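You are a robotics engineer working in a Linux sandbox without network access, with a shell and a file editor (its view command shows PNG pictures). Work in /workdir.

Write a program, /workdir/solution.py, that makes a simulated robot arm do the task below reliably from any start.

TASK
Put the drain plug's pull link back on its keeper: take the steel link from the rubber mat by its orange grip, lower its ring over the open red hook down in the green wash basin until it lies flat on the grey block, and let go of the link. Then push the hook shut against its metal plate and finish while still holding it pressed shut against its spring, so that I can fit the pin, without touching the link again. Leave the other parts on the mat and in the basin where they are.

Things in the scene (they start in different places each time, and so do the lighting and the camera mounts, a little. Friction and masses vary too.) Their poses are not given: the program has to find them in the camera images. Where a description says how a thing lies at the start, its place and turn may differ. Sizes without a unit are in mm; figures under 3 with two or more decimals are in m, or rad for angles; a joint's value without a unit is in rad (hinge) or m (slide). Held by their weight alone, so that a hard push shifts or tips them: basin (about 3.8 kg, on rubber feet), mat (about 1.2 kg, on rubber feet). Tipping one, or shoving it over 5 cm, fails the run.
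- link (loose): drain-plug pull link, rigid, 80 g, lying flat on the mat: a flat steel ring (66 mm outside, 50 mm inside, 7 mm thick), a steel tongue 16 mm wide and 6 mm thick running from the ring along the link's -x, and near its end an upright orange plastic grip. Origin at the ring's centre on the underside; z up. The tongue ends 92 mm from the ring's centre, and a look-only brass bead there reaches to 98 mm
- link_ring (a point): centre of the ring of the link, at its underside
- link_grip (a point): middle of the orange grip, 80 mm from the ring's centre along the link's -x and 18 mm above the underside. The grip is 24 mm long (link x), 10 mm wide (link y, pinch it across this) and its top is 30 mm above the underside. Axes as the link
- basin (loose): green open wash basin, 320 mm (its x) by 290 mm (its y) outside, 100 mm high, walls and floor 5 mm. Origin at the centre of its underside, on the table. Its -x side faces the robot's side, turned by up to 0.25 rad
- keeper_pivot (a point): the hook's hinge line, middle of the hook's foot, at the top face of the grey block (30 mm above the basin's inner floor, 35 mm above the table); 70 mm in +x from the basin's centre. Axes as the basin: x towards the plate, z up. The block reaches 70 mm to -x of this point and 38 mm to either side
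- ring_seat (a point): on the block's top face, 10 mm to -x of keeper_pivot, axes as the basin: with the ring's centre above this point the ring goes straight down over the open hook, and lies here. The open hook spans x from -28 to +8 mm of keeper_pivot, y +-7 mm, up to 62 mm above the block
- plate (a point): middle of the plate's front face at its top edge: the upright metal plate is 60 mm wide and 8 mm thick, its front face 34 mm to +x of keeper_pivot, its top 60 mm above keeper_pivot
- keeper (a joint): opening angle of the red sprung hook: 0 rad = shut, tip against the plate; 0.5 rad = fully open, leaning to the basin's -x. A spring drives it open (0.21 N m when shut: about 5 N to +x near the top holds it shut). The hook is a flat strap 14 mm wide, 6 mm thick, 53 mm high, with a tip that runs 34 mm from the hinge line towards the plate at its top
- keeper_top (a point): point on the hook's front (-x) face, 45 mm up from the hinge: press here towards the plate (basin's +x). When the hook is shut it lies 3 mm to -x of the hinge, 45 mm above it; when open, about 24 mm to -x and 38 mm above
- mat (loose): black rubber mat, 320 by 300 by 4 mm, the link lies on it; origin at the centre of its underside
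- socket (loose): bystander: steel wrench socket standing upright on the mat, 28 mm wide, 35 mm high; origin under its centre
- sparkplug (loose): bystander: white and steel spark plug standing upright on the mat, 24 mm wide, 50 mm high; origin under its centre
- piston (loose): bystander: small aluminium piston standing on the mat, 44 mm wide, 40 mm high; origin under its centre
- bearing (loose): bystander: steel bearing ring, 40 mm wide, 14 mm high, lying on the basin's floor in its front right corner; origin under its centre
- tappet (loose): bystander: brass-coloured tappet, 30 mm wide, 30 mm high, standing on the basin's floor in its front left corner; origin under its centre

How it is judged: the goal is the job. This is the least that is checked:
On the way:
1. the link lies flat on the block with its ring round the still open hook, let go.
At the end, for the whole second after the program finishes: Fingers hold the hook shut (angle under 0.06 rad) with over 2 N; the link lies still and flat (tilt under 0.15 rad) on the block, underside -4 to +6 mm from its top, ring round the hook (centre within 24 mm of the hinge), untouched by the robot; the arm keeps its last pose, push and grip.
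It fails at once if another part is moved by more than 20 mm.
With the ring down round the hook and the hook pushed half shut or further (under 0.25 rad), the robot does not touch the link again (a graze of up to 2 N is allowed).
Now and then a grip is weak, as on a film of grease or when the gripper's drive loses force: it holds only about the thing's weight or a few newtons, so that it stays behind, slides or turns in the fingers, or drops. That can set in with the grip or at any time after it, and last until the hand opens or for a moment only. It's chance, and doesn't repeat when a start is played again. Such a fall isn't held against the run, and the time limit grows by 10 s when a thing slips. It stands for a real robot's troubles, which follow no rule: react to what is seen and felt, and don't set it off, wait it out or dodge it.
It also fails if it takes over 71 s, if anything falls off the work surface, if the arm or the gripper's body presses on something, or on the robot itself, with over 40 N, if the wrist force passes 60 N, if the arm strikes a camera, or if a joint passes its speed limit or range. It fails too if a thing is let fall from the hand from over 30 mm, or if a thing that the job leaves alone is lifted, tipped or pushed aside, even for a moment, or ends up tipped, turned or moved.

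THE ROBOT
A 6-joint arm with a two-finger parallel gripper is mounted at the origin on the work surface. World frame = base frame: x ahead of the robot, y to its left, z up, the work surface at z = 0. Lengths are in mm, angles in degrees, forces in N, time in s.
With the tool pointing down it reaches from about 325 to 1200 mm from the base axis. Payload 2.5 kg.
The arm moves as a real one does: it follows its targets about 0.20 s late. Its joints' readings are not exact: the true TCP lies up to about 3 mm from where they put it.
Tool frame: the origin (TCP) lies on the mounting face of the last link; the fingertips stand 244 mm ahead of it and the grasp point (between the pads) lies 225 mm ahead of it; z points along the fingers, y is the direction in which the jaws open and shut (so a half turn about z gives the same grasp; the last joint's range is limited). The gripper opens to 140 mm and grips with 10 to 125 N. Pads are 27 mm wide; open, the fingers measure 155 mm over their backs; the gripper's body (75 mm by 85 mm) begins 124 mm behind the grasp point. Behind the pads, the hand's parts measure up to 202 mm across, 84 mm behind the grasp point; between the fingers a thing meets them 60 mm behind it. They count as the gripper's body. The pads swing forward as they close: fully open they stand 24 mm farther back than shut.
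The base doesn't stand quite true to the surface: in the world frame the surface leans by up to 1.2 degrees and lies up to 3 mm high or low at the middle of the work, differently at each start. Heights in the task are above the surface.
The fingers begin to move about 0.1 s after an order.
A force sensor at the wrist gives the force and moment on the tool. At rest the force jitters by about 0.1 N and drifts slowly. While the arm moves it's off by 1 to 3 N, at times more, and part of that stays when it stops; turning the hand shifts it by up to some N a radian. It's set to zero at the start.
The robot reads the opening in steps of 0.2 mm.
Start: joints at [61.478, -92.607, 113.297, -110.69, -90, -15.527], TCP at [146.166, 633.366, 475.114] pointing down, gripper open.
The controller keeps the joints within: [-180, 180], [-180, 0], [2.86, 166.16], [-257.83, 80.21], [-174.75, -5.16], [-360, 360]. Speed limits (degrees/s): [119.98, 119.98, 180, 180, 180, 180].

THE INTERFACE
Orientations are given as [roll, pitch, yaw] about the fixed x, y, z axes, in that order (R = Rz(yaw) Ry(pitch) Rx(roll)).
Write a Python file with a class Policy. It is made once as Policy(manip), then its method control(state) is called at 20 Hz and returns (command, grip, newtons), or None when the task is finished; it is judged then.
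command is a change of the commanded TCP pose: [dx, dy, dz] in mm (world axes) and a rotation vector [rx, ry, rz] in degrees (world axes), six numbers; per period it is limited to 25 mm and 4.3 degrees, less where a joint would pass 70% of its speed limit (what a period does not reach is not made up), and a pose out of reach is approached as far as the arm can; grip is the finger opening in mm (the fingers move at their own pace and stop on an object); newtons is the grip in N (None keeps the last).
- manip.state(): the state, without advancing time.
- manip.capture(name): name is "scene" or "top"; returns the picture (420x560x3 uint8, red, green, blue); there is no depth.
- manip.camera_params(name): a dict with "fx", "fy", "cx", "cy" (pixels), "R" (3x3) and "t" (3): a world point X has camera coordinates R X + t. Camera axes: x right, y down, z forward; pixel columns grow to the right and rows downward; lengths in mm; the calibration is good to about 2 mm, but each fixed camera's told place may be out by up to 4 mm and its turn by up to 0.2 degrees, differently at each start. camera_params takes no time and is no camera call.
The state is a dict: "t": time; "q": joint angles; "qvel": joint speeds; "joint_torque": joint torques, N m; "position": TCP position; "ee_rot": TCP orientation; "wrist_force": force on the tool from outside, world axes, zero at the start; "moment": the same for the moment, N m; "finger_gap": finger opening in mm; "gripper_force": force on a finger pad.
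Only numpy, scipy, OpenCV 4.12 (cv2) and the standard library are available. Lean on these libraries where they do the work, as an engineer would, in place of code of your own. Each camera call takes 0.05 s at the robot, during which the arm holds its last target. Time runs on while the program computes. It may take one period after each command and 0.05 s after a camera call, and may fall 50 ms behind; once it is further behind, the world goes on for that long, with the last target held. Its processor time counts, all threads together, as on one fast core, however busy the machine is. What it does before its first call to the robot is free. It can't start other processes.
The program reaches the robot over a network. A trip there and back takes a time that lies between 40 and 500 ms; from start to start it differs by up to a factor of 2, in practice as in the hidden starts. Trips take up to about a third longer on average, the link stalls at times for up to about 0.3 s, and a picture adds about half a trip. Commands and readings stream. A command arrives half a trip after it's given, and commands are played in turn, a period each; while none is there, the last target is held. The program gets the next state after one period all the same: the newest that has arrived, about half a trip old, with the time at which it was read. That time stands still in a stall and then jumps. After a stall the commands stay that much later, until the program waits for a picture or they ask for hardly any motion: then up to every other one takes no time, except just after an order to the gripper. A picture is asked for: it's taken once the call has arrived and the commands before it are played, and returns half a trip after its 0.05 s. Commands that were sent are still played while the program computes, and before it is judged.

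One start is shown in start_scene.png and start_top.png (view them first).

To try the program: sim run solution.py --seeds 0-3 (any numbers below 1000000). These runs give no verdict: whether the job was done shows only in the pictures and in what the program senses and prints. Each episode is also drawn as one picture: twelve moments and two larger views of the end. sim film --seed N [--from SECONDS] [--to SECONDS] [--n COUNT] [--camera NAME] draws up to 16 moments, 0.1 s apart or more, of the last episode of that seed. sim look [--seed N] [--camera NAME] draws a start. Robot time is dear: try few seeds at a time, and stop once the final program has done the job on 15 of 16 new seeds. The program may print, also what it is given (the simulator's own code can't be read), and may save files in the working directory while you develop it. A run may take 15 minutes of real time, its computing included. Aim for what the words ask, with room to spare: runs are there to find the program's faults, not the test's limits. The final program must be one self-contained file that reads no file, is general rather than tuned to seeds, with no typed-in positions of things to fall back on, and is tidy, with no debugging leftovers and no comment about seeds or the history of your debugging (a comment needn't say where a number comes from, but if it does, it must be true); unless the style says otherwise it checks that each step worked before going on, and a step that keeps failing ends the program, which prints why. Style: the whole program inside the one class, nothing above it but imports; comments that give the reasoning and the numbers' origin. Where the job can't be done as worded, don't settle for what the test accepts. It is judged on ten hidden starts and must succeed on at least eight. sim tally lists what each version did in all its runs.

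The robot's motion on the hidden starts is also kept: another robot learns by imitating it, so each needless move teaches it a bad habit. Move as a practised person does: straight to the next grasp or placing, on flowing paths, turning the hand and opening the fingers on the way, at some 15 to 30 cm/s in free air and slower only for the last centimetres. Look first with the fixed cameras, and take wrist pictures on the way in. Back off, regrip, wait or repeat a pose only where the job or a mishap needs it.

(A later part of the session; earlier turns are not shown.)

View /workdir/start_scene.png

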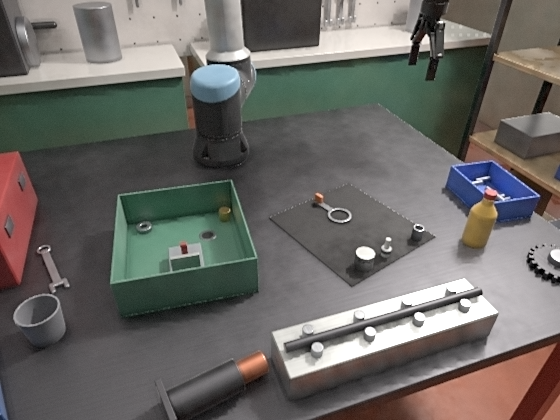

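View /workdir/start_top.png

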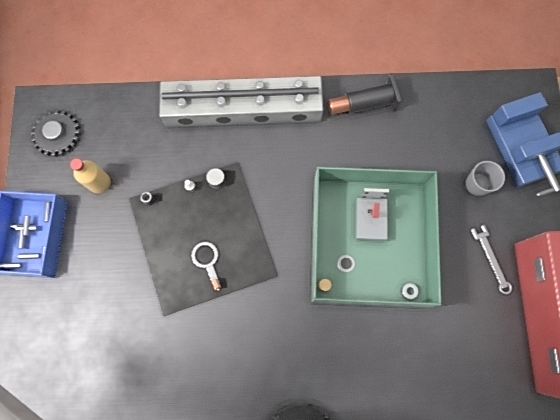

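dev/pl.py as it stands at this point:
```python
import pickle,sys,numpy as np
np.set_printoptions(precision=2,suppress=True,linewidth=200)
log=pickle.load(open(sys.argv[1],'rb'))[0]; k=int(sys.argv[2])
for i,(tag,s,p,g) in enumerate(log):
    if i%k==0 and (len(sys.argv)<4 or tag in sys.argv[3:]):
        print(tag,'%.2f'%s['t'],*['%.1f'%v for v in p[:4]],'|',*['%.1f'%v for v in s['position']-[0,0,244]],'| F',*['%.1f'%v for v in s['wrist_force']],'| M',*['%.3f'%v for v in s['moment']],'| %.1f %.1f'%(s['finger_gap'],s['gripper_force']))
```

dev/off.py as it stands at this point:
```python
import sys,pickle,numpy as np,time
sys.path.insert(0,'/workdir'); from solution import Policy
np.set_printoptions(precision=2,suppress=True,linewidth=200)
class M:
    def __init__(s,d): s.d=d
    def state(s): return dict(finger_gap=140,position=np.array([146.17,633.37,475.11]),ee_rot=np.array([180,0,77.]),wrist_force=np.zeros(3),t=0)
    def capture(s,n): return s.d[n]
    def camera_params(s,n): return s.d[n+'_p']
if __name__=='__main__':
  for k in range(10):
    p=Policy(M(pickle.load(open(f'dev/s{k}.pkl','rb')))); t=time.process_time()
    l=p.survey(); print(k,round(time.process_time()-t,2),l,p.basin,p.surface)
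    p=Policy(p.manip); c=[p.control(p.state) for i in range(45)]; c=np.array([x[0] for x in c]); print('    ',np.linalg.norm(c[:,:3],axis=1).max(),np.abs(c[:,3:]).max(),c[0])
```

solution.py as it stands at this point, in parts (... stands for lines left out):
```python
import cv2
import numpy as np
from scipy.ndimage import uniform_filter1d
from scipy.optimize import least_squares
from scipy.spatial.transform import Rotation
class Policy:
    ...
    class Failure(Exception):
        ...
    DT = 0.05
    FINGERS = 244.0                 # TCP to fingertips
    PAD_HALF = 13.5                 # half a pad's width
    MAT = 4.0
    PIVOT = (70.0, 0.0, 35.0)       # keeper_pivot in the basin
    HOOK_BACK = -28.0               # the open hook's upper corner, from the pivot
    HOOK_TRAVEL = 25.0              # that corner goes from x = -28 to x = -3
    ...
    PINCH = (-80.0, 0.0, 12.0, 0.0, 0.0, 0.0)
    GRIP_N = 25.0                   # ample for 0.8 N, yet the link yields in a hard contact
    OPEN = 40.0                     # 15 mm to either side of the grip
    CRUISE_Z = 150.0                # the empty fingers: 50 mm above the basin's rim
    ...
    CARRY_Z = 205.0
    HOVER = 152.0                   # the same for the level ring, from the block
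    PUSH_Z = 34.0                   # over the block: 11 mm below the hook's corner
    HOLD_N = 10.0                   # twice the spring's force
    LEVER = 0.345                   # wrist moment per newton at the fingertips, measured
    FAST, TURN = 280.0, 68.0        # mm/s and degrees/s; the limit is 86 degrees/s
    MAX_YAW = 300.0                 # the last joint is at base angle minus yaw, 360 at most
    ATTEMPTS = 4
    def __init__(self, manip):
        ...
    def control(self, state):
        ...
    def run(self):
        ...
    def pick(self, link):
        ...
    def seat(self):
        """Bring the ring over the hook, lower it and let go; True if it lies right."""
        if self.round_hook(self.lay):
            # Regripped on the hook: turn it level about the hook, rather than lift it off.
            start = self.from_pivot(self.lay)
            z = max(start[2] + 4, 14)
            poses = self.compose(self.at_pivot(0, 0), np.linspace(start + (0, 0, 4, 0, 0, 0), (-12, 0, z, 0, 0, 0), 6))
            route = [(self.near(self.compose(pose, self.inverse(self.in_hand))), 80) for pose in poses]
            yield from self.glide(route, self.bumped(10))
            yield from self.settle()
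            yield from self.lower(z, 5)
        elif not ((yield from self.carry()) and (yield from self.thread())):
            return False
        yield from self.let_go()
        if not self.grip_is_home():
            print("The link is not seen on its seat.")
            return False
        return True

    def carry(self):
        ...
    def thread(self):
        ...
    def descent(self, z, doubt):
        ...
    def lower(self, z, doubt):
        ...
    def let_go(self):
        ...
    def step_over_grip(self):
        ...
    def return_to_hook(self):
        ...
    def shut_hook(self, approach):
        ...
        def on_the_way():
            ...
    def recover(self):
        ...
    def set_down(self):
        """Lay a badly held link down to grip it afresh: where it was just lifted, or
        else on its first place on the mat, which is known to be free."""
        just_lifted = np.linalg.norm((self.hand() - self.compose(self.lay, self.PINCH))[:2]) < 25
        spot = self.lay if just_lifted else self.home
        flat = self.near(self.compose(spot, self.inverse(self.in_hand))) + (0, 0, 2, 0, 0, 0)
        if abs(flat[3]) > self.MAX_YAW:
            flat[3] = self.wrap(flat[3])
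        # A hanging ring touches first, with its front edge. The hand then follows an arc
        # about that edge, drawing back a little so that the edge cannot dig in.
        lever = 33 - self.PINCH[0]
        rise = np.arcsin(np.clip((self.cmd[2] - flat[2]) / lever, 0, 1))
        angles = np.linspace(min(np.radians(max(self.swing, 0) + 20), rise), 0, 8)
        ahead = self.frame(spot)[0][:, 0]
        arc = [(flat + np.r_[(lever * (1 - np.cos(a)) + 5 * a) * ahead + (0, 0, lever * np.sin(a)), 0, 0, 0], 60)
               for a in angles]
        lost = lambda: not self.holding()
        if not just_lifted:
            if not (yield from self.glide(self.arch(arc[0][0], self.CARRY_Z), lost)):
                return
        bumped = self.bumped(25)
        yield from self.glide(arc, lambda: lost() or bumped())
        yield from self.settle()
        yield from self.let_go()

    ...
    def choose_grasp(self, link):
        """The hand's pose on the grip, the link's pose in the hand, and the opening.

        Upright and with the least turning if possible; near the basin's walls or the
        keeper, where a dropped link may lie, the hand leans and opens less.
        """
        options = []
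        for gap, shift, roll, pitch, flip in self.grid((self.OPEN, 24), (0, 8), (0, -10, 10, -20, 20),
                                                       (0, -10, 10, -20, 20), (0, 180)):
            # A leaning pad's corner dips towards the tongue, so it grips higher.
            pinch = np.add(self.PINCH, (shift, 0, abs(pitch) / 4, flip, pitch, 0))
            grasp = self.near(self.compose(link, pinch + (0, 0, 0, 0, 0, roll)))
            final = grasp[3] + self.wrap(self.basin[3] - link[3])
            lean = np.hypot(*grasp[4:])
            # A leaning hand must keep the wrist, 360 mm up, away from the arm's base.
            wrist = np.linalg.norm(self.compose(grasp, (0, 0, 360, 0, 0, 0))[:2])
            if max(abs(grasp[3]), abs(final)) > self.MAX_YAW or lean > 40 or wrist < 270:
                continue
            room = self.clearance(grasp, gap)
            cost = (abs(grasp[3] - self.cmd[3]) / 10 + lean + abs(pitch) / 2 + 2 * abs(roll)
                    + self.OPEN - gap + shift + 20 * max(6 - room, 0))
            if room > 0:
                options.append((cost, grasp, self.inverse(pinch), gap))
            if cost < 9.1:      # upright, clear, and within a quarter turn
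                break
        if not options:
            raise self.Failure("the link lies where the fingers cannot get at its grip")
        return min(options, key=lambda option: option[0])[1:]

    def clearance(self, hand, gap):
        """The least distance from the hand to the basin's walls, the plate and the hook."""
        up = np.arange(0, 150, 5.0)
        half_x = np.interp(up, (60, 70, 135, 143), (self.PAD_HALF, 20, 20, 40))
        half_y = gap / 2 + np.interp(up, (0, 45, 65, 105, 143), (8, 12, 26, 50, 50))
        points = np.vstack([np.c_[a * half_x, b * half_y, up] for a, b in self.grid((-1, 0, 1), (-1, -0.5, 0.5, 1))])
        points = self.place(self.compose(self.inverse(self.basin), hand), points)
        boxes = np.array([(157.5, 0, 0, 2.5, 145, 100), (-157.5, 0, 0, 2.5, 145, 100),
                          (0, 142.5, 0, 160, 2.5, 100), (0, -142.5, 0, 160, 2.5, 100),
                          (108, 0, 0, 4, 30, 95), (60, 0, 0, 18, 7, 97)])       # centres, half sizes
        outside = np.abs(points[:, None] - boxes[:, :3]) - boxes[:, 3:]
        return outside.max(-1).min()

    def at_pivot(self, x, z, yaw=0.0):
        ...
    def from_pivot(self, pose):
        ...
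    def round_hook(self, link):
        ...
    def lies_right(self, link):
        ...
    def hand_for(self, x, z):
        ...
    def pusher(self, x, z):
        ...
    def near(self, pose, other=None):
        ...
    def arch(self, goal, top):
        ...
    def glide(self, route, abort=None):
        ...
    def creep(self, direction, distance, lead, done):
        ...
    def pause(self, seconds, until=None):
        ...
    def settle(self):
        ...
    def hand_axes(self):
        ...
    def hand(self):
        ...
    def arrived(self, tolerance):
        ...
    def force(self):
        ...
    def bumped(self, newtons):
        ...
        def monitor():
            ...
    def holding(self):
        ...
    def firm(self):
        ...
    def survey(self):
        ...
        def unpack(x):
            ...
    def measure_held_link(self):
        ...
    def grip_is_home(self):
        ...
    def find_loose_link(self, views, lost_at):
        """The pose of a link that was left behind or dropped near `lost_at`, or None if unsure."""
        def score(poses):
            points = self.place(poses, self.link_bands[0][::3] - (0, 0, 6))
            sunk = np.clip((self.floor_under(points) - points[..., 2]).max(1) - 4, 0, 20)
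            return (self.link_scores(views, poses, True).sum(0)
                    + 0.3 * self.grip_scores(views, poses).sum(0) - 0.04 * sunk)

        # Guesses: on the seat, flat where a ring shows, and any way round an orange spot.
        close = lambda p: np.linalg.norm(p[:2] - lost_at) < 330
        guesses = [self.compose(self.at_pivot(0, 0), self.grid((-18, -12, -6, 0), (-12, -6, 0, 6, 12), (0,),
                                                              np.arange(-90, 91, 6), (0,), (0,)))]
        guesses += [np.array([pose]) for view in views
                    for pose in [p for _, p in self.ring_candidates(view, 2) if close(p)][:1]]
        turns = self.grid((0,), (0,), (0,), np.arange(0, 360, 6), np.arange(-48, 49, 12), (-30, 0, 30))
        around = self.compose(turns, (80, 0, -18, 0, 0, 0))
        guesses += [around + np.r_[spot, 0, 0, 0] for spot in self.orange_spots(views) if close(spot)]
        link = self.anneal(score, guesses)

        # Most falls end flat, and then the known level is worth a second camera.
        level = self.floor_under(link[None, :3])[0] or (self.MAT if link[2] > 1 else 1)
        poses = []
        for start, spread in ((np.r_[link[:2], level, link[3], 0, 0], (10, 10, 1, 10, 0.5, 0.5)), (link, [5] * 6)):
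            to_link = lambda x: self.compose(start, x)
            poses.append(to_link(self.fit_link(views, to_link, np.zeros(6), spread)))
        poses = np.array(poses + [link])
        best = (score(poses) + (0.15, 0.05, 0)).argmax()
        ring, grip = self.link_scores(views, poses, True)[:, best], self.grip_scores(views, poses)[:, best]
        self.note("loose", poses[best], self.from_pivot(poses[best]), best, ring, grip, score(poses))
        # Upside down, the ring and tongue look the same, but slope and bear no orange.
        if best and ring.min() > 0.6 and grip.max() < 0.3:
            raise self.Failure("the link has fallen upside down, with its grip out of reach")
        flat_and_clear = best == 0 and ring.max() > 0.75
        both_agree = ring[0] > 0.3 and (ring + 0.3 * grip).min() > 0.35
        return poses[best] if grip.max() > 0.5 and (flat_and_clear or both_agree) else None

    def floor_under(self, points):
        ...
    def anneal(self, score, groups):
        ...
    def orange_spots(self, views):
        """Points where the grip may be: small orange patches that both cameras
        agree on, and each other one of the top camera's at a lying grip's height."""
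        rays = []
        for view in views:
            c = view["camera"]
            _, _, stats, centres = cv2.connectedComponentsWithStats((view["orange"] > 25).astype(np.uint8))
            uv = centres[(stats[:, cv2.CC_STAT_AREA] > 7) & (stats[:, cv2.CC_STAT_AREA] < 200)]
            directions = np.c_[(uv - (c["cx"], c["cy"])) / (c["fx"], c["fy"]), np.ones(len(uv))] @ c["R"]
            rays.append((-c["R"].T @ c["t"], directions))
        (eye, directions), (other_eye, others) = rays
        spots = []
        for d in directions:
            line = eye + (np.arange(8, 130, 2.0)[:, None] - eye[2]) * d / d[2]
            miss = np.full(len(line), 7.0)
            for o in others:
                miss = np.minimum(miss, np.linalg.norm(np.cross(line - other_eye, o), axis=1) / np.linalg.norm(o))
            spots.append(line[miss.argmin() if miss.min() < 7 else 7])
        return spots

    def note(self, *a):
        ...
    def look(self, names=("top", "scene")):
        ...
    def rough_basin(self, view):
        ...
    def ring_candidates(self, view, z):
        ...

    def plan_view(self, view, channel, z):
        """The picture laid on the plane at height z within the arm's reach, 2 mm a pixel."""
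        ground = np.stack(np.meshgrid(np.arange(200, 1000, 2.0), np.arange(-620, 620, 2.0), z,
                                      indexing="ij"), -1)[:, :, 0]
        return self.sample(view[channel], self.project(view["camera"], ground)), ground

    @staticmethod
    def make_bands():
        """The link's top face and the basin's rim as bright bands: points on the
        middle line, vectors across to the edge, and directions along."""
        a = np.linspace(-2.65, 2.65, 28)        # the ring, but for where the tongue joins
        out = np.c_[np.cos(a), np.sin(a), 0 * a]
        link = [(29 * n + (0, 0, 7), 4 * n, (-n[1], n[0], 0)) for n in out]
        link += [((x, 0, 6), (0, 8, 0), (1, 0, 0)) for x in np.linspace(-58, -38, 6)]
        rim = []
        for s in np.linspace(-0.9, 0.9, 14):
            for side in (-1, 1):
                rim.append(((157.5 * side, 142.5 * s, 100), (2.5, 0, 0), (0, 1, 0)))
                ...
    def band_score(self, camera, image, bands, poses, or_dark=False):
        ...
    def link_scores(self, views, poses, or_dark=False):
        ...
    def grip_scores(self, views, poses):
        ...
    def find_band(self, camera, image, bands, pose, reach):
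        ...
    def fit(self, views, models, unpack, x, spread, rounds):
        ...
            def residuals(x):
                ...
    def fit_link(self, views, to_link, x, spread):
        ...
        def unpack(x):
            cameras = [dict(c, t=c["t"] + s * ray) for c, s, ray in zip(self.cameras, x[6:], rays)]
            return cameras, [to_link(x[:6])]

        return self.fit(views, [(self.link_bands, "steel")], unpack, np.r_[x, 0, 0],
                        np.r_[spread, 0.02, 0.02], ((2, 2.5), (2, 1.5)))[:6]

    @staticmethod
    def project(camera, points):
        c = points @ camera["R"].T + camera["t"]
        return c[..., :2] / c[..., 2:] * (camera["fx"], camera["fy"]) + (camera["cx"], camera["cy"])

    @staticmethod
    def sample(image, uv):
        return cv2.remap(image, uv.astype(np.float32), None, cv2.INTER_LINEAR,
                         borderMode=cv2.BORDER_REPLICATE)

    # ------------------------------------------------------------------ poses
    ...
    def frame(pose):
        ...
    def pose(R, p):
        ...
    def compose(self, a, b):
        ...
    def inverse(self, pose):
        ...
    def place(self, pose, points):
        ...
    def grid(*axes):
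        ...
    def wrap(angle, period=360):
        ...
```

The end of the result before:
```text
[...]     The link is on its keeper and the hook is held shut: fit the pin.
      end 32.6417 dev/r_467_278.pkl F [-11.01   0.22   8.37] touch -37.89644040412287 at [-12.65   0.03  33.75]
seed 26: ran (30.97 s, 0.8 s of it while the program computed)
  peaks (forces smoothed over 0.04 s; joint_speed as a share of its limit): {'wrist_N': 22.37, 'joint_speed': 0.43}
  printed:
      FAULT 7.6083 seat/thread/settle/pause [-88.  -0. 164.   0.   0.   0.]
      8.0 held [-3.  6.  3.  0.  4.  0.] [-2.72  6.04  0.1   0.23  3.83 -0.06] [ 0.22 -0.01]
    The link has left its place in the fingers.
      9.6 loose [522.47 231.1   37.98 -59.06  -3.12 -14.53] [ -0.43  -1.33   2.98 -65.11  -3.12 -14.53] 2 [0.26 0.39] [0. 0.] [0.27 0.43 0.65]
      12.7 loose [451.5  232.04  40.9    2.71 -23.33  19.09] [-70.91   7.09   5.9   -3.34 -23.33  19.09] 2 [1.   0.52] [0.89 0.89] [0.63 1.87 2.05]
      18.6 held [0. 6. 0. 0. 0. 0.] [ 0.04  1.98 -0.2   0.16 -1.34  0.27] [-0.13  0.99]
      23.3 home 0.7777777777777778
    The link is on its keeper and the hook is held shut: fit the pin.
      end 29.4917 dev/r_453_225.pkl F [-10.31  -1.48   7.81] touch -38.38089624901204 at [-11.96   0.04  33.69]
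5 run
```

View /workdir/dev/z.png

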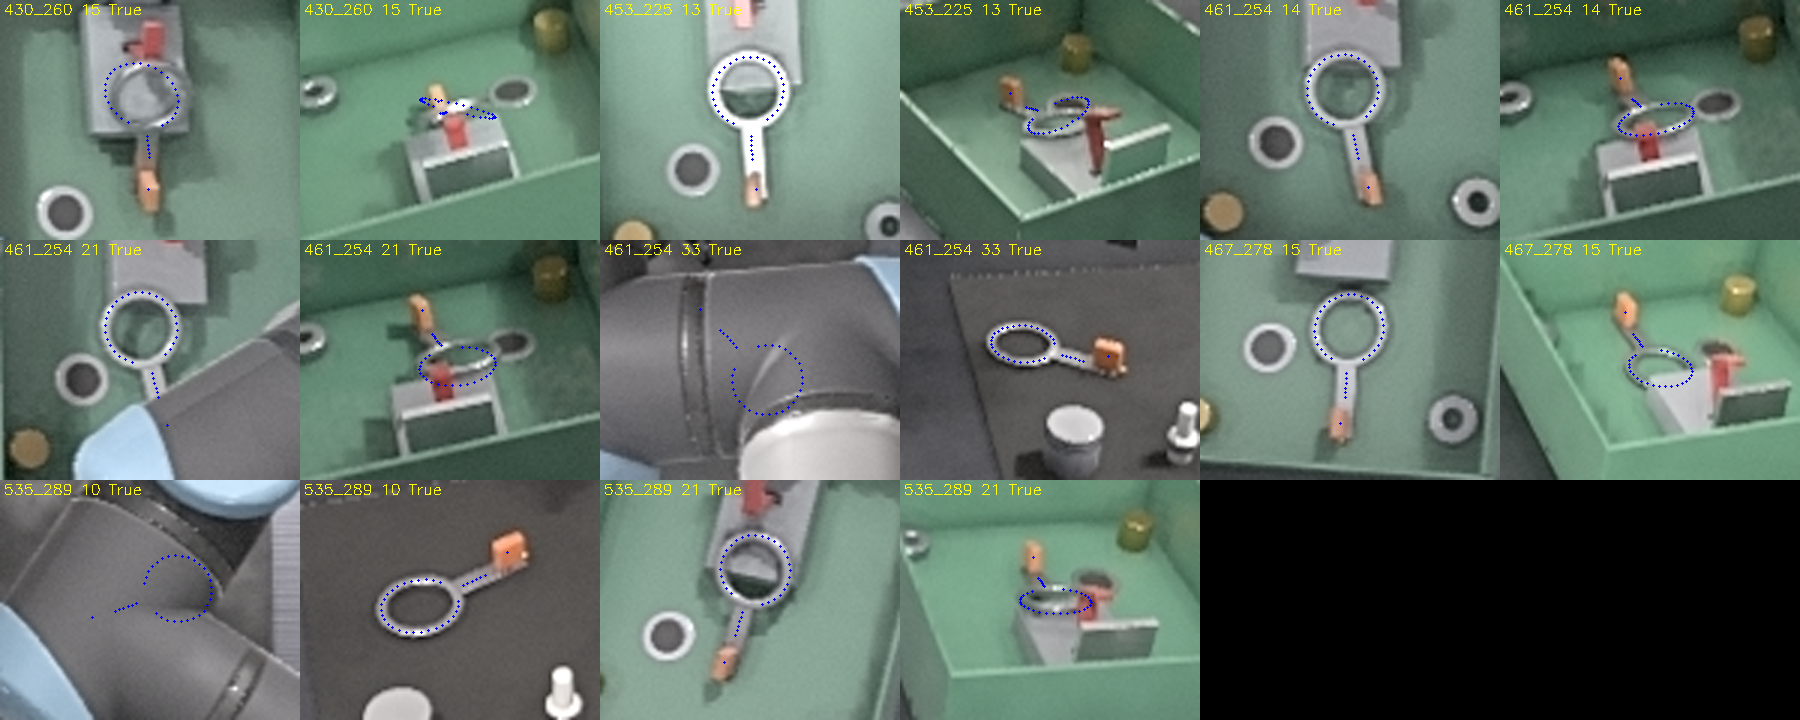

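```bash
cd /workdir; sim film --seed 22 --from 15.5 --to 18.6 --n 8; python3 dev/pl.py dev/r_461_254.pkl 2 | awk '$2>17 && $2<20.5'|cut -c1-170; sim tally | tail -3
```

View /workdir/pics/part_5_22.png

```text
picture: /workdir/pics/part_5_22.png
pick/glide 17.02 363.2 -263.5 71.3 195.0 | 354.0 -174.9 153.4 | F 0.4 -0.5 -0.3 | M -0.009 0.229 0.000 | 40.0 0.0
pick/glide 17.11 363.3 -264.8 52.0 195.0 | 349.1 -196.0 145.5 | F -0.3 -0.2 -0.0 | M -0.036 0.244 -0.007 | 40.0 0.0
pick/glide 17.22 363.8 -264.9 38.5 195.0 | 343.5 -220.7 131.1 | F 0.5 -0.7 0.8 | M -0.093 0.273 -0.019 | 40.0 0.0
pick/glide 17.32 364.5 -265.1 30.6 195.0 | 339.3 -240.1 111.4 | F 0.3 -1.2 0.9 | M -0.124 0.288 -0.030 | 40.0 0.0
pick/glide 17.40 365.0 -265.2 25.4 195.0 | 337.4 -249.6 95.3 | F -0.3 -1.4 -0.9 | M -0.127 0.290 -0.031 | 40.0 0.0
pick/glide 17.47 365.4 -265.3 22.1 195.0 | 336.3 -255.4 80.6 | F 0.0 -1.7 -0.2 | M -0.105 0.298 -0.024 | 40.0 0.0
pick/glide 17.62 365.5 -265.3 20.8 195.0 | 335.4 -261.2 51.4 | F 0.3 -0.9 -1.1 | M -0.027 0.298 -0.008 | 40.0 0.0
pick/pause 17.68 365.5 -265.3 20.8 195.0 | 335.4 -262.0 42.6 | F 0.2 -0.7 -0.9 | M -0.003 0.303 -0.022 | 40.0 0.0
pick/pause 17.82 365.5 -265.3 20.8 195.0 | 335.9 -262.7 27.1 | F 0.5 0.0 -0.3 | M 0.014 0.290 -0.011 | 40.0 0.0
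pick/pause 17.93 365.5 -265.3 20.8 195.0 | 336.3 -262.9 20.7 | F 0.6 -0.8 -0.2 | M 0.016 0.269 -0.021 | 40.0 0.0
pick/pause 18.02 365.5 -265.3 20.8 195.0 | 336.6 -262.9 16.8 | F 0.1 -0.4 -0.2 | M 0.020 0.272 -0.005 | 40.0 0.0
pick/pause 18.12 365.5 -265.3 20.8 195.0 | 336.8 -262.9 15.0 | F 0.1 -0.0 -0.2 | M 0.014 0.275 -0.001 | 37.7 0.0
pick/pause 18.21 365.5 -265.3 20.8 195.0 | 336.9 -262.9 14.2 | F -0.1 -0.5 0.0 | M -0.116 0.334 -0.015 | 15.5 0.1
seat/carry/glide 18.32 365.5 -265.3 26.8 195.0 | 337.0 -263.0 13.9 | F -1.5 1.6 6.2 | M 0.626 0.611 0.154 | 8.4 28.3
seat/carry/glide 18.42 365.5 -265.3 40.8 195.0 | 337.0 -263.0 13.8 | F 0.0 -1.1 2.7 | M -0.338 0.242 -0.019 | 8.4 28.1
seat/carry/glide 18.52 365.5 -265.3 55.8 195.0 | 337.0 -263.0 13.6 | F 0.7 -0.5 0.4 | M -0.129 0.229 -0.022 | 9.8 4.7
recover/set_down/glide 18.57 366.7 -265.0 56.1 195.0 | 337.0 -263.0 13.6 | F 0.7 -0.5 0.3 | M -0.148 0.214 -0.033 | 9.8 3.5
recover/set_down/glide 18.73 368.1 -264.6 55.5 195.0 | 336.9 -262.9 15.7 | F 1.2 -0.4 -1.1 | M -0.030 0.272 -0.028 | 9.8 3.2
recover/set_down/glide 18.81 369.1 -264.3 53.2 195.0 | 336.8 -263.0 21.1 | F 0.3 0.2 -1.1 | M 0.093 0.325 0.010 | 9.8 2.8
recover/set_down/glide 18.93 369.3 -264.3 49.1 195.0 | 336.9 -263.4 33.9 | F 0.7 -0.6 0.1 | M -0.113 0.238 -0.022 | 8.9 0.3
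recover/set_down/settle/pause 19.02 369.3 -264.3 47.9 195.0 | 337.2 -263.4 41.5 | F 0.1 -0.9 0.6 | M 0.003 0.293 -0.019 | 0.0 0.0
recover/set_down/settle/pause 19.10 369.3 -264.3 47.9 195.0 | 337.8 -263.2 45.1 | F -0.0 -0.3 0.4 | M 0.019 0.278 -0.004 | 0.0 0.0
recover/set_down/settle/pause 19.23 369.3 -264.3 47.9 195.0 | 339.0 -262.8 46.4 | F 0.8 -0.2 0.3 | M 0.016 0.267 -0.003 | 0.0 0.0
recover/set_down/settle/pause 19.32 369.3 -264.3 47.9 195.0 | 339.8 -262.5 44.8 | F 0.3 -0.6 0.1 | M 0.018 0.263 -0.023 | 0.0 0.0
recover/set_down/let_go/pause 19.41 369.3 -264.3 47.9 195.0 | 340.1 -262.4 43.0 | F 0.2 -0.4 -0.2 | M 0.022 0.278 -0.011 | 0.0 0.0
recover/set_down/let_go/pause 19.50 369.3 -264.3 47.9 195.0 | 340.2 -262.3 41.8 | F 0.1 -0.0 -0.1 | M 0.015 0.277 -0.008 | 0.0 0.0
recover/set_down/let_go/pause 19.62 369.3 -264.3 47.9 195.0 | 340.3 -262.3 41.1 | F 0.5 -0.3 0.1 | M 0.015 0.272 0.002 | 0.0 0.0
recover/set_down/let_go/pause 19.70 369.3 -264.3 47.9 195.0 | 340.4 -262.2 40.9 | F 0.5 -0.4 0.0 | M 0.009 0.273 -0.017 | 0.0 0.0
recover/set_down/let_go/pause 19.79 369.3 -264.3 47.9 195.0 | 340.4 -262.2 40.8 | F 0.3 -0.5 0.1 | M 0.011 0.271 -0.006 | 6.0 0.0
recover/glide 19.93 369.3 -264.3 52.2 195.0 | 340.4 -262.2 40.7 | F 0.3 -0.5 0.2 | M 0.017 0.281 -0.017 | 38.2 0.0
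recover/glide 20.02 369.3 -264.3 62.2 195.0 | 340.4 -262.2 40.7 | F 0.3 -0.5 0.1 | M 0.014 0.273 -0.010 | 40.0 0.0
recover/glide 20.12 369.3 -264.3 77.9 195.0 | 340.4 -262.2 40.7 | F 0.4 -0.5 0.1 | M 0.019 0.274 -0.007 | 40.0 0.0
recover/glide 20.23 369.3 -264.3 97.9 195.0 | 340.4 -262.2 40.9 | F 0.1 -0.4 0.1 | M 0.014 0.286 -0.008 | 40.0 0.0
recover/glide 20.32 369.3 -264.3 117.9 195.0 | 341.0 -262.4 43.2 | F 0.3 -0.7 -0.4 | M 0.030 0.292 -0.005 | 40.0 0.0
recover/glide 20.40 369.3 -264.3 134.2 195.0 | 342.0 -262.7 47.4 | F -0.2 -0.9 -1.0 | M 0.030 0.304 -0.003 | 40.0 0.0
version 8, dev/dbg.py: 1 runs, on seeds 17; peak wrist force 22 N, highest fall 119 mm, largest shift of a thing to be left alone 0 mm
version 9, dev/dbg.py: 5 runs, on seeds 22-26; peak wrist force 46 N, highest fall 53 mm, largest shift of a thing to be left alone 0 mm
The program as it stands hasn't run.
```

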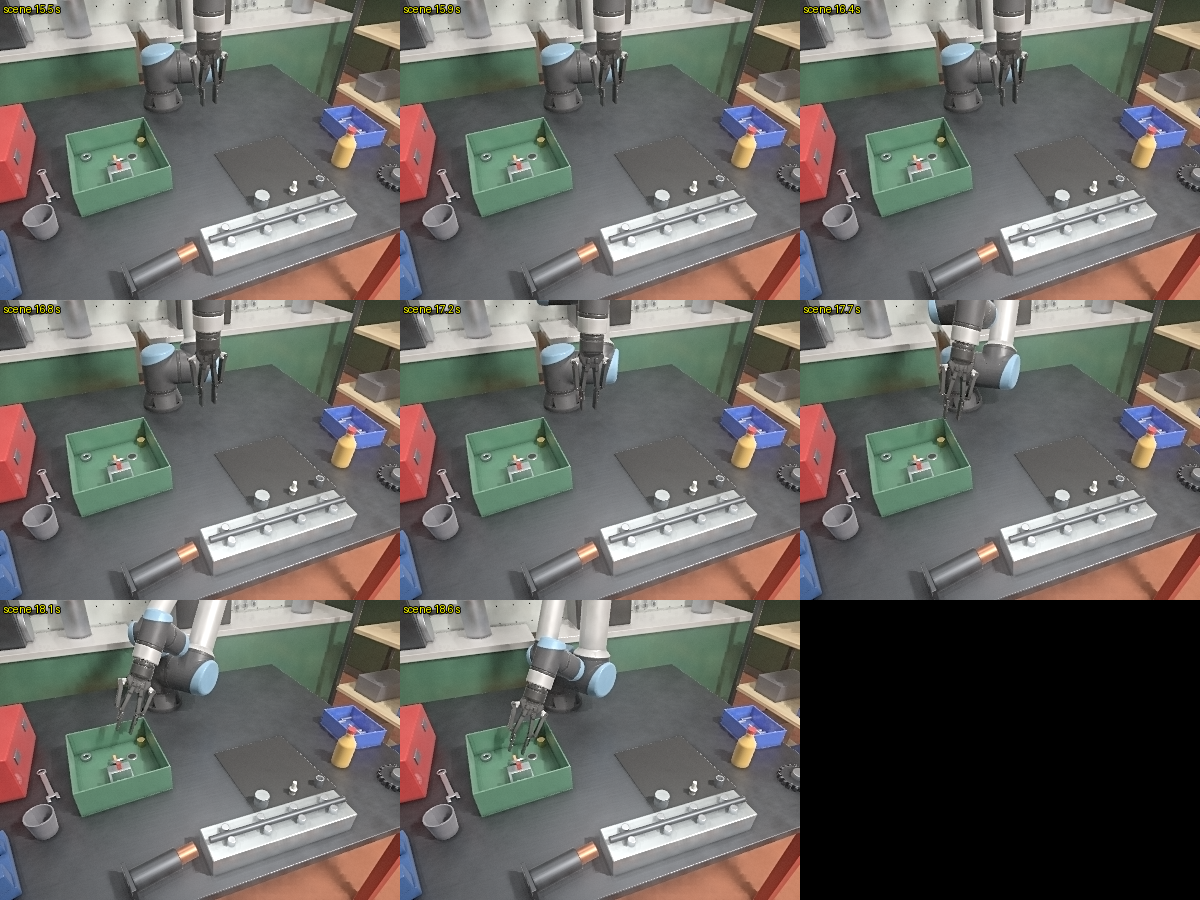

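```bash
cd /workdir; python3 dev/pl.py dev/r_461_254.pkl 1 | awk '{f=sqrt($13^2+$14^2+$15^2); if (f>15) print}'|cut -c1-170 | awk 'NR%2==0' | head -40
```

```text
seat/carry/glide 4.62 483.9 225.0 72.0 44.5 | 481.2 221.4 18.8 | F -6.0 -1.7 14.5 | M -0.543 2.017 0.032 | 8.7 27.5
recover/set_down/settle/pause 31.17 483.9 225.0 18.0 44.5 | 481.1 221.1 24.2 | F -13.3 -3.7 35.3 | M -1.235 4.721 0.069 | 8.4 31.9
recover/set_down/settle/pause 31.27 483.9 225.0 18.0 44.5 | 481.4 221.3 22.9 | F -13.0 -1.1 35.8 | M -0.565 4.475 0.067 | 8.4 33.0
recover/set_down/let_go/pause 31.36 483.9 225.0 18.0 44.5 | 481.5 221.5 22.2 | F -16.9 -2.7 44.6 | M -0.812 5.951 0.107 | 8.4 34.1
recover/set_down/let_go/pause 31.45 483.9 225.0 18.0 44.5 | 481.6 221.5 22.0 | F -15.4 -1.4 41.1 | M -0.286 5.299 0.100 | 8.4 34.1
recover/set_down/let_go/pause 31.57 483.9 225.0 18.0 44.5 | 481.6 221.5 21.9 | F -16.8 -1.9 44.0 | M -0.474 5.905 0.105 | 8.4 34.3
shut_hook/pause 50.83 520.0 -254.4 69.0 180.3 | 516.2 -258.7 65.1 | F -12.1 0.2 9.1 | M 0.140 4.211 0.025 | 0.0 6.2
```

```bash
cd /workdir; python3 - <<'E'
s=open('solution.py').read()
def between(a,b,new):
    global s
    i=s.index(a); j=s.index(b,i); s=s[:i]+new+s[j:]
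def rep(a,b):
    global s
    assert a in s,a
    s=s.replace(a,b)
between('''        def score(poses):
            points''','        # Guesses: on','''        underside = np.r_[self.link_bands[0] * (1, 1, 0), [(-75, 0, 0), (-92, 0, 0)]]
        rear = underside[:, 0] < -22

        def score(poses):
            # A link at rest sinks into nothing, is borne at both ends, and seldom rolls far.
            points = self.place(poses, underside)
            air = points[..., 2] - self.floor_under(points)
            sunk = np.clip(-air.min(1) - 3, 0, 20)
            afloat = sum(np.clip(air[:, end].min(1) - 3, 0, 15) for end in (rear, ~rear))
            return (self.link_scores(views, poses, True).sum(0) + 0.3 * self.grip_scores(views, poses).sum(0)
                    - 0.04 * sunk - 0.015 * afloat - 0.008 * np.abs(poses[:, 5]))

''')
rep("np.arange(-48, 49, 12), (-30, 0, 30))","np.arange(-48, 49, 8), (-20, 0, 20))")
rep('''self.inverse(self.in_hand))) + (0, 0, 2, 0, 0, 0)
''','''self.inverse(self.in_hand)))
        flat[2] += 8        # the link may have slid down in the fingers
''')
rep('''            # A leaning hand must keep the wrist, 360 mm up, away from the arm's base.
''','''            # Leaning must not fold the wrist, 360 mm up, into the arm near its base.
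''')
rep("or lean > 40 or wrist < 270:","or lean > 30 or (lean > 3 and wrist < 350):")
rep("abs(pitch) / 2 + 2 * abs(roll)","(abs(pitch) + abs(roll)) / 2")
rep('''            grasp = self.near(self.compose(link, pinch + (0, 0, 0, 0, 0, roll)))
''','''            # The pads keep a lean along the link, but square up one across it as they close.
            grasp = self.near(self.compose(link, pinch + (0, 0, 0, 0, 0, roll)))
''')
rep('''        options = []
        for gap, shift''','''        options = []
        upright = self.compose(self.inverse(link), np.r_[link[:4], 0, 0])[4:]
        for gap, shift''')
rep('''            # A leaning pad's corner''','''            pitch, roll = (pitch, roll) + np.clip(upright, -20, 20) * (-1 if flip else 1)
            # A leaning pad's corner''')
rep('''            if max(abs(grasp[3]), abs(final)) > self.MAX_YAW or lean > 30 or (lean > 3 and wrist < 350):
''','''            if (max(abs(grasp[3]), abs(final)) > self.MAX_YAW or max(lean, abs(pitch), abs(roll)) > 25
                    or (lean > 3 and wrist < 350)):
''')
open('solution.py','w').write(s)
E
OMP_NUM_THREADS=1 python3 dev/off2.py loose dev/q_*.pkl; cat > dev/off3.py <<'E'
import sys,glob; sys.path.insert(0,'dev'); from off import *
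p=Policy(M({})); p.basin=np.array([430,-260,0,4.,0,0]); p.cmd=np.array([430,50,200,184.,0,0])
for l in [(-55,3,3,10,-18,3),(-88,3,-10,10,-16,-5),(-110,0,-30,0,0,0),(-125,0,-30,0,0,0),(-130,0,-30,0,0,0),(-70,85,-30,0,0,0),(-70,100,-30,0,0,0),(-70,40,-30,-90,0,0),(-5,-236,-31,-67,0,0),(-10,0,0,60,0,0),(-10,0,20,0,-25,0)]:
    link=p.compose(p.at_pivot(0,0),l); t=time.process_time()
    try: print(l,*p.choose_grasp(link),p.round_hook(link),round(time.process_time()-t,2))
    except p.Failure as e: print(l,e)
E
python3 dev/off3.py
```

View /workdir/dev/z.png

```text
q_430_260.pkl 15.1 loose [ 456.35 -247.34   56.28   16.36  -34.29   -4.87] [-43.51  10.78  21.28  12.06 -34.29  -4.87] 2 [0.5  0.08] [1.   0.67] [0.37 0.54 0.94]
     -> False 0.4
q_453_225.pkl 12.7 loose [453.53 230.53  35.19   3.94 -21.16   1.89] [-69.05   5.37   0.19  -2.11 -21.16   1.89] 1 [1.   0.53] [1. 1.] [0.63 2.11 2.13]
     -> True 0.41
q_461_254.pkl 14.1 loose [ 444.69 -244.04   28.68   15.32  -16.05   -2.09] [-86.44  10.72  -6.32  15.06 -16.05  -2.09] 2 [0.99 0.71] [1. 1.] [1.05 2.15 2.28]
     -> True 0.42
q_461_254.pkl 21.4 loose [ 443.3  -243.23    5.38   12.57    0.08   -0.14] [-87.83  11.54 -29.62  12.3    0.08  -0.14] 0 [0.98 0.21] [0. 1.] [0.69 0.68 0.81]
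     -> True 0.29
q_461_254.pkl 33.2 loose [ 416.83  171.52    1.14 -134.92   -0.01    0.09] [-112.38  426.41  -33.86 -135.19   -0.01    0.09] 0 [-0.02  1.  ] [0. 1.] [1.28 1.28 1.32]
     -> True 0.38
q_467_278.pkl 15.4 loose [427.5  274.51   4.66  -0.5    0.09  -0.11] [-110.     -6.89  -30.34    3.36    0.09   -0.11] 0 [1.   0.35] [1. 1.] [1.95 1.93 2.  ]
     -> True 0.47
q_535_289.pkl 9.7 loose [ 532.64 -198.83    2.4   -69.35   -0.19   -0.  ] [  22.41 -479.77  -32.6   -58.16   -0.19   -0.  ] 0 [-0.07  1.  ] [0. 1.] [1.23 1.22 1.29]
     -> True 0.27
q_535_289.pkl 21.1 loose [542.97 282.5   33.07 -15.62 -15.81   1.63] [-60.81  -5.58  -1.93  -4.44 -15.81   1.63] 2 [0.94 0.22] [1. 1.] [1.21 1.57 1.73]
     -> True 0.48
(-55, 3, 3, 10, -18, 3) [ 366.2  -276.44   28.94  194.93    0.05    0.3 ] [-81.19  -0.     9.   180.   -17.97  -0.  ] 40.0 False 0.07
(-88, 3, -10, 10, -16, -5) [ 332.62 -276.58   18.26  192.63    0.12   -0.39] [-81.31  -0.     6.6  180.   -15.94  -0.  ] 40.0 False 0.05
(-110, 0, -30, 0, 0, 0) [ 310.29 -268.37   17.    184.      0.      0.  ] [ -80.   -0.  -12. -180.    0.    0.] 40.0 False 0.0
(-125, 0, -30, 0, 0, 0) [ 303.31 -268.86   17.    184.      0.      0.  ] [ -72.   -0.  -12. -180.    0.    0.] 40.0 False 0.02
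(-130, 0, -30, 0, 0, 0) [ 298.32 -269.21   19.5   184.    -10.      0.  ] [ -73.42   -0.     -1.78 -180.    -10.      0.  ] 40.0 False 0.08
(-70, 85, -30, 0, 0, 0) [ 344.27 -180.79   17.    184.      0.    -10.  ] [ -80.   -0.  -12. -180.    0.    0.] 40.0 False 0.07
(-70, 100, -30, 0, 0, 0) [ 343.22 -165.82   17.    184.      0.    -20.  ] [ -80.   -0.  -12. -180.    0.    0.] 40.0 False 0.07
(-70, 40, -30, -90, 0, 0) [ 422.19 -148.27   17.     94.      0.      0.  ] [ -72.   -0.  -12. -180.    0.    0.] 40.0 False 0.06
(-5, -236, -31, -67, 0, 0) [ 478.62 -426.74   18.5   117.    -10.    -10.  ] [ -73.42   -0.     -1.78 -180.    -10.      0.  ] 24.0 False 0.06
(-10, 0, 0, 60, 0, 0) [ 454.78 -327.72   47.    244.      0.      0.  ] [ -80.   -0.  -12. -180.    0.    0.] 40.0 True 0.0
(-10, 0, 20, 0, -25, 0) [ 410.36 -261.37   36.6   184.      5.      0.  ] [-80.99  -0.    11.39 180.   -20.    -0.  ] 40.0 True 0.06
```

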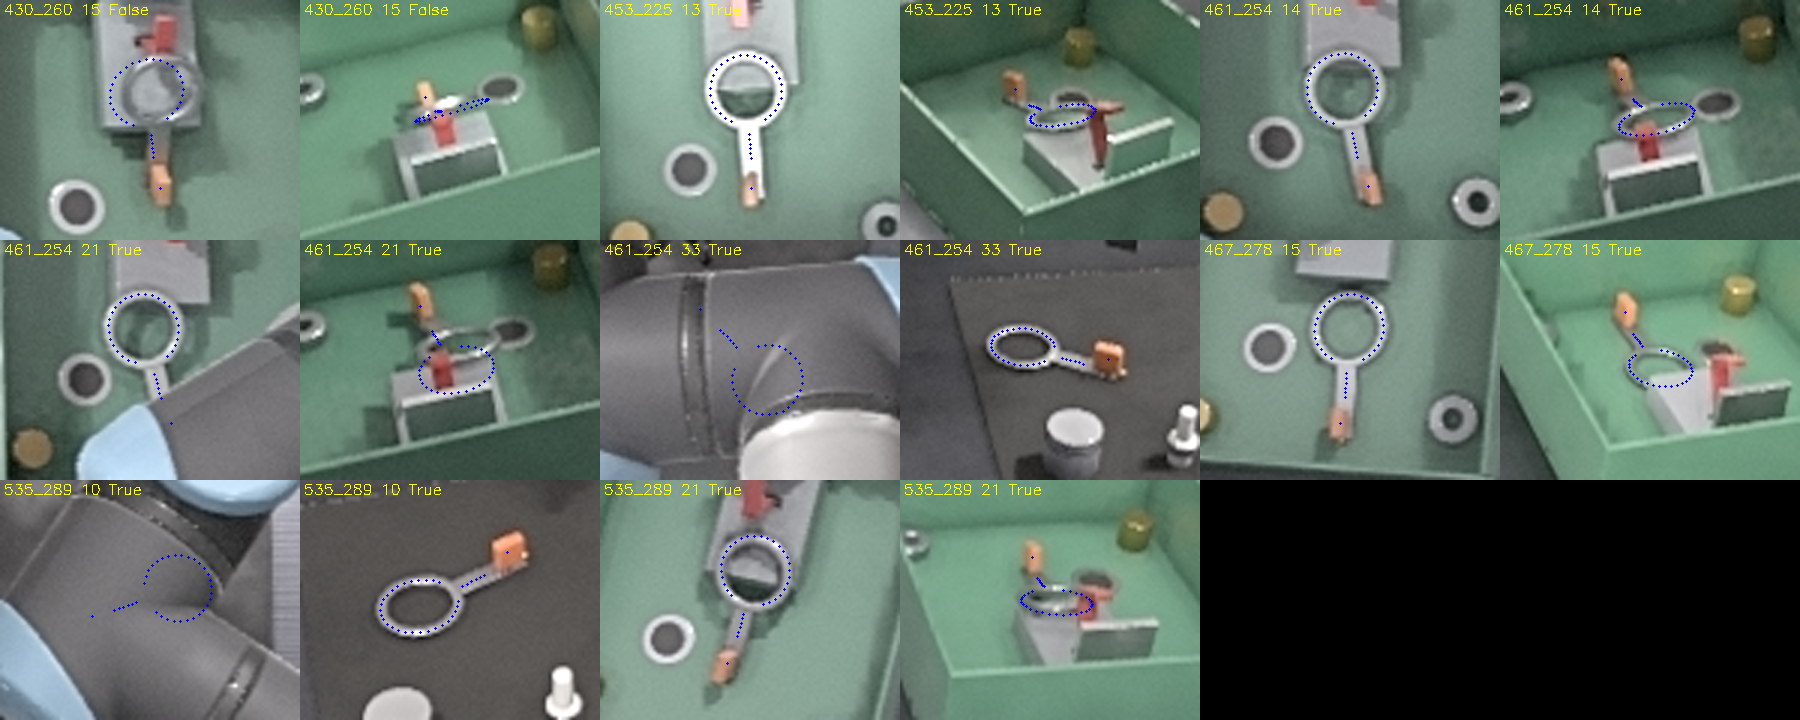

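```bash
cd /workdir; python3 - <<'E'
s=open('solution.py').read()
def between(a,b,new):
    global s
    i=s.index(a); j=s.index(b,i); s=s[:i]+new+s[j:]
def rep(a,b):
    global s
    assert a in s,a
    s=s.replace(a,b)
between("        guesses += [np.array([pose]) for view","        turns =",'''        for view in views:
            for ring in [pose for _, pose in self.ring_candidates(view, 2) if close(pose)][:1]:
                ray = self.eye(view["camera"]) - ring[:3]
                guesses.append(np.array([ring + np.r_[rise * ray / ray[2], turn, pitch, 0] for rise, turn, pitch
                                         in self.grid(np.arange(0, 61, 5), (-8, 0, 8), np.arange(-36, 19, 6))]))
''')
rep("# Guesses: on the seat, flat where a ring shows, and any way round an orange spot.","# Guesses: on the seat, wherever a ring shows, and any way round an orange spot.")
rep('''rays.append((-c["R"].T @ c["t"], directions))''','''rays.append((self.eye(c), directions))''')
rep('''    @staticmethod
    def project''','''    @staticmethod
    def eye(camera):
        return -camera["R"].T @ camera["t"]

    @staticmethod
    def project''')
rep("both_agree = ring[0] > 0.3 and (ring + 0.3 * grip).min() > 0.35","both_agree = ring[0] > 0.3 and (ring + 0.5 * grip).min() > 0.35")
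rep("flat_and_clear = best == 0 and ring.max() > 0.75","flat_and_clear = best == 0 and ring.max() > 0.75 and score(poses)[0] > 0.9")
between("            lean = np.hypot(*grasp[4:])\n","            room =",'''            lean = np.hypot(*grasp[4:])
            if (max(abs(grasp[3]), abs(final)) > self.MAX_YAW or max(lean, abs(pitch), abs(roll)) > 25
                    or self.folds(grasp) or self.folds(self.compose(self.at_pivot(-10, 0), pinch))):
                continue
''')
rep("    def clearance",'''    def folds(self, hand):
        """Whether the hand's lean takes the wrist, 360 mm up, too near the arm's base."""
        wrist = self.compose(hand, (0, 0, 360, 0, 0, 0))
        return np.hypot(*hand[4:]) > 3 and np.linalg.norm(wrist[:2]) < 350

    def clearance''')
rep('''        if abs(flat[3]) > self.MAX_YAW:''','''        if self.folds(flat):
            flat[4:] = 0
        if abs(flat[3]) > self.MAX_YAW:''')
open('solution.py','w').write(s)
E
OMP_NUM_THREADS=1 python3 dev/off2.py loose dev/q_*.pkl; python3 dev/off3.py | cut -c1-150; python3 dev/mk.py; sim run dev/dbg.py --seeds 27-34 | grep -v drawn
```

```text
q_430_260.pkl 15.1 loose [ 456.35 -247.34   56.28   16.36  -34.29   -4.87] [-43.51  10.78  21.28  12.06 -34.29  -4.87] 2 [0.5  0.08] [1.   0.67] [0.37 0.54 0.94]
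     -> True 0.41
q_453_225.pkl 12.7 loose [452.38 229.23  34.79   3.23 -19.98   0.53] [-70.34   4.21  -0.21  -2.82 -19.98   0.53] 2 [1.   0.59] [1. 1.] [0.63 2.1  2.18]
     -> True 0.4
q_461_254.pkl 14.1 loose [ 444.69 -244.04   28.68   15.32  -16.05   -2.09] [-86.44  10.72  -6.32  15.06 -16.05  -2.09] 2 [0.99 0.71] [1. 1.] [1.05 2.15 2.28]
     -> True 0.41
q_461_254.pkl 21.4 loose [ 441.59 -236.68   27.88   16.47  -16.36   -3.17] [-89.5   18.1   -7.12  16.2  -16.36  -3.17] 2 [0.99 0.75] [0. 1.] [0.75 1.95 2.02]
     -> True 0.31
q_461_254.pkl 33.2 loose [ 416.77  171.66    1.05 -134.91   -0.04    0.09] [-112.44  426.54  -33.95 -135.18   -0.04    0.09] 0 [-0.02  1.  ] [0. 1.] [1.28 1.27 1.31]
     -> True 0.41
q_467_278.pkl 15.4 loose [427.5  274.51   4.66  -0.5    0.09  -0.11] [-110.     -6.89  -30.34    3.36    0.09   -0.11] 0 [1.   0.35] [1. 1.] [1.95 1.93 2.  ]
     -> True 0.53
q_535_289.pkl 9.7 loose [ 532.65 -198.79    2.4   -69.35   -0.19   -0.01] [  22.42 -479.73  -32.6   -58.16   -0.19   -0.01] 0 [-0.07  1.  ] [0. 1.] [1.23 1.22 1.29]
     -> True 0.3
q_535_289.pkl 21.1 loose [542.97 282.5   33.07 -15.62 -15.81   1.63] [-60.81  -5.58  -1.93  -4.44 -15.81   1.63] 2 [0.94 0.22] [1. 1.] [1.21 1.57 1.73]
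     -> True 0.52
(-55, 3, 3, 10, -18, 3) [ 366.2  -276.44   28.94  194.93    0.05    0.3 ] [-81.19  -0.     9.   180.   -17.97  -0.  ] 40.0 False 0.08
(-88, 3, -10, 10, -16, -5) [ 332.62 -276.58   18.26  192.63    0.12   -0.39] [-81.31  -0.     6.6  180.   -15.94  -0.  ] 40.0 False 0.06
(-110, 0, -30, 0, 0, 0) [ 310.29 -268.37   17.    184.      0.      0.  ] [ -80.   -0.  -12. -180.    0.    0.] 40.0 False 0.0
(-125, 0, -30, 0, 0, 0) [ 303.31 -268.86   17.    184.      0.      0.  ] [ -72.   -0.  -12. -180.    0.    0.] 40.0 False 0.03
(-130, 0, -30, 0, 0, 0) [ 298.32 -269.21   19.5   184.    -10.      0.  ] [ -73.42   -0.     -1.78 -180.    -10.      0.  ] 40.0 False 0.1
(-70, 85, -30, 0, 0, 0) [ 344.27 -180.79   17.    184.      0.    -10.  ] [ -80.   -0.  -12. -180.    0.    0.] 40.0 False 0.09
(-70, 100, -30, 0, 0, 0) [ 343.22 -165.82   17.    184.      0.    -20.  ] [ -80.   -0.  -12. -180.    0.    0.] 40.0 False 0.09
(-70, 40, -30, -90, 0, 0) [ 422.19 -148.27   17.     94.      0.      0.  ] [ -72.   -0.  -12. -180.    0.    0.] 40.0 False 0.07
(-5, -236, -31, -67, 0, 0) [ 478.62 -426.74   18.5   117.    -10.    -10.  ] [ -73.42   -0.     -1.78 -180.    -10.      0.  ] 24.0 False 0.07
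(-10, 0, 0, 60, 0, 0) [ 454.78 -327.72   47.    244.      0.      0.  ] [ -80.   -0.  -12. -180.    0.    0.] 40.0 True 0.0
(-10, 0, 20, 0, -25, 0) [ 410.36 -261.37   36.6   184.      5.      0.  ] [-80.99  -0.    11.39 180.   -20.    -0.  ] 40.0 True 0.07
seed 27: ran (18.32 s, 0.09 s of it while the program computed)
  peaks (forces smoothed over 0.04 s; joint_speed as a share of its limit): {'wrist_N': 17.61, 'joint_speed': 0.39}
  printed:
      6.9 held [3. 3. 0. 0. 0. 0.] [1.94 2.69 0.65 0.49 0.7  0.1 ] [0.31 0.99]
      11.6 home 1.0
    The link is on its keeper and the hook is held shut: fit the pin.
      end 16.8333 dev/r_460_182.pkl F [-12.59   1.82   7.33] touch -41.33980377589893 at [-15.7    0.02  33.76]
seed 28: ran (23.27 s, 0.12 s of it while the program computed)
  peaks (forces smoothed over 0.04 s; joint_speed as a share of its limit): {'wrist_N': 19.88, 'joint_speed': 0.36}
  printed:
      10.2 held [-6.  3.  0.  0.  0.  0.] [-6.    2.43  0.79 -0.13  0.8  -0.25] [0.82 0.91]
      15.9 home 1.0
    The link is on its keeper and the hook is held shut: fit the pin.
      end 21.65 dev/r_461_335.pkl F [-10.72   1.51   7.25] touch -36.65306436550111 at [-11.4    0.02  33.78]
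seed 29: ran (21.64 s, 0.09 s of it while the program computed)
  peaks (forces smoothed over 0.04 s; joint_speed as a share of its limit): {'wrist_N': 17.85, 'joint_speed': 0.47}
  printed:
      9.4 held [3. 0. 0. 0. 0. 0.] [ 1.82  0.75 -0.66  0.61  0.7  -0.04] [0.74 0.98]
      14.5 home 1.0
    The link is on its keeper and the hook is held shut: fit the pin.
      end 20.1083 dev/r_539_286.pkl F [-11.43   0.77   6.38] touch -41.81901434960298 at [-16.22   0.03  33.72]
seed 30: ran (23.33 s, 0.09 s of it while the program computed)
  peaks (forces smoothed over 0.04 s; joint_speed as a share of its limit): {'wrist_N': 21.37, 'joint_speed': 0.32}
  printed:
      9.3 held [-9.  0. -3.  0.  0.  0.] [-5.56  0.95 -1.87 -0.56  0.47  0.07] [0.52 0.98]
      15.1 home 1.0
    The link is on its keeper and the hook is held shut: fit the pin.
      end 21.6833 dev/r_490_289.pkl F [-10.12  -1.46   6.49] touch -37.29632745179913 at [-11.5    0.01  33.69]
seed 31: ran (20.77 s, 0.07 s of it while the program computed)
  peaks (forces smoothed over 0.04 s; joint_speed as a share of its limit): {'wrist_N': 21.46, 'joint_speed': 0.3}
  printed:
      7.5 held [0. 3. 0. 0. 0. 0.] [-0.76  1.67 -0.22  0.07  0.07 -0.08] [0.05 1.  ]
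      13.3 home 1.0
    The link is on its keeper and the hook is held shut: fit the pin.
      end 19.15 dev/r_585_200.pkl F [-11.82  -0.29   7.14] touch -40.74072952751146 at [-15.18   0.02  33.79]
seed 32: ran (18.87 s, 0.09 s of it while the program computed)
  peaks (forces smoothed over 0.04 s; joint_speed as a share of its limit): {'wrist_N': 22.34, 'joint_speed': 0.28}
  printed:
      7.2 held [-3.  6.  0.  0.  0.  0.] [-2.03  5.18 -0.33  0.24 -0.11 -0.03] [0.21 1.  ]
      12.3 home 1.0
    The link is on its keeper and the hook is held shut: fit the pin.
      end 17.4 dev/r_526_231.pkl F [-12.69   1.9    9.31] touch -38.3799396360356 at [-12.9   -0.04  33.87]
seed 33: ran (18.71 s, 0.09 s of it while the program computed)
  peaks (forces smoothed over 0.04 s; joint_speed as a share of its limit): {'wrist_N': 16.67, 'joint_speed': 0.24}
  printed:
      7.0 held [0. 3. 0. 0. 0. 0.] [ 0.3   1.6  -0.01  0.09 -0.21 -0.  ] [-0.05  1.  ]
      11.7 home 1.0
    The link is on its keeper and the hook is held shut: fit the pin.
      end 17.1917 dev/r_584_147.pkl F [-11.43   1.27   8.32] touch -39.20664848367937 at [-13.28  -0.01  33.8 ]
seed 34: ran (21.17 s, 0.09 s of it while the program computed)
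  peaks (forces smoothed over 0.04 s; joint_speed as a share of its limit): {'wrist_N': 23.18, 'joint_speed': 0.56}
  printed:
      9.2 held [-3.  0. -3.  0.  0.  0.] [-0.76 -3.05 -0.19  0.59  1.19  0.16] [0.27 0.97]
      14.0 home 1.0
    The link is on its keeper and the hook is held shut: fit the pin.
      end 19.6583 dev/r_474_175.pkl F [-10.49  -1.12   7.15] touch -39.02086756242397 at [-13.31   0.04  33.67]
8 run
```

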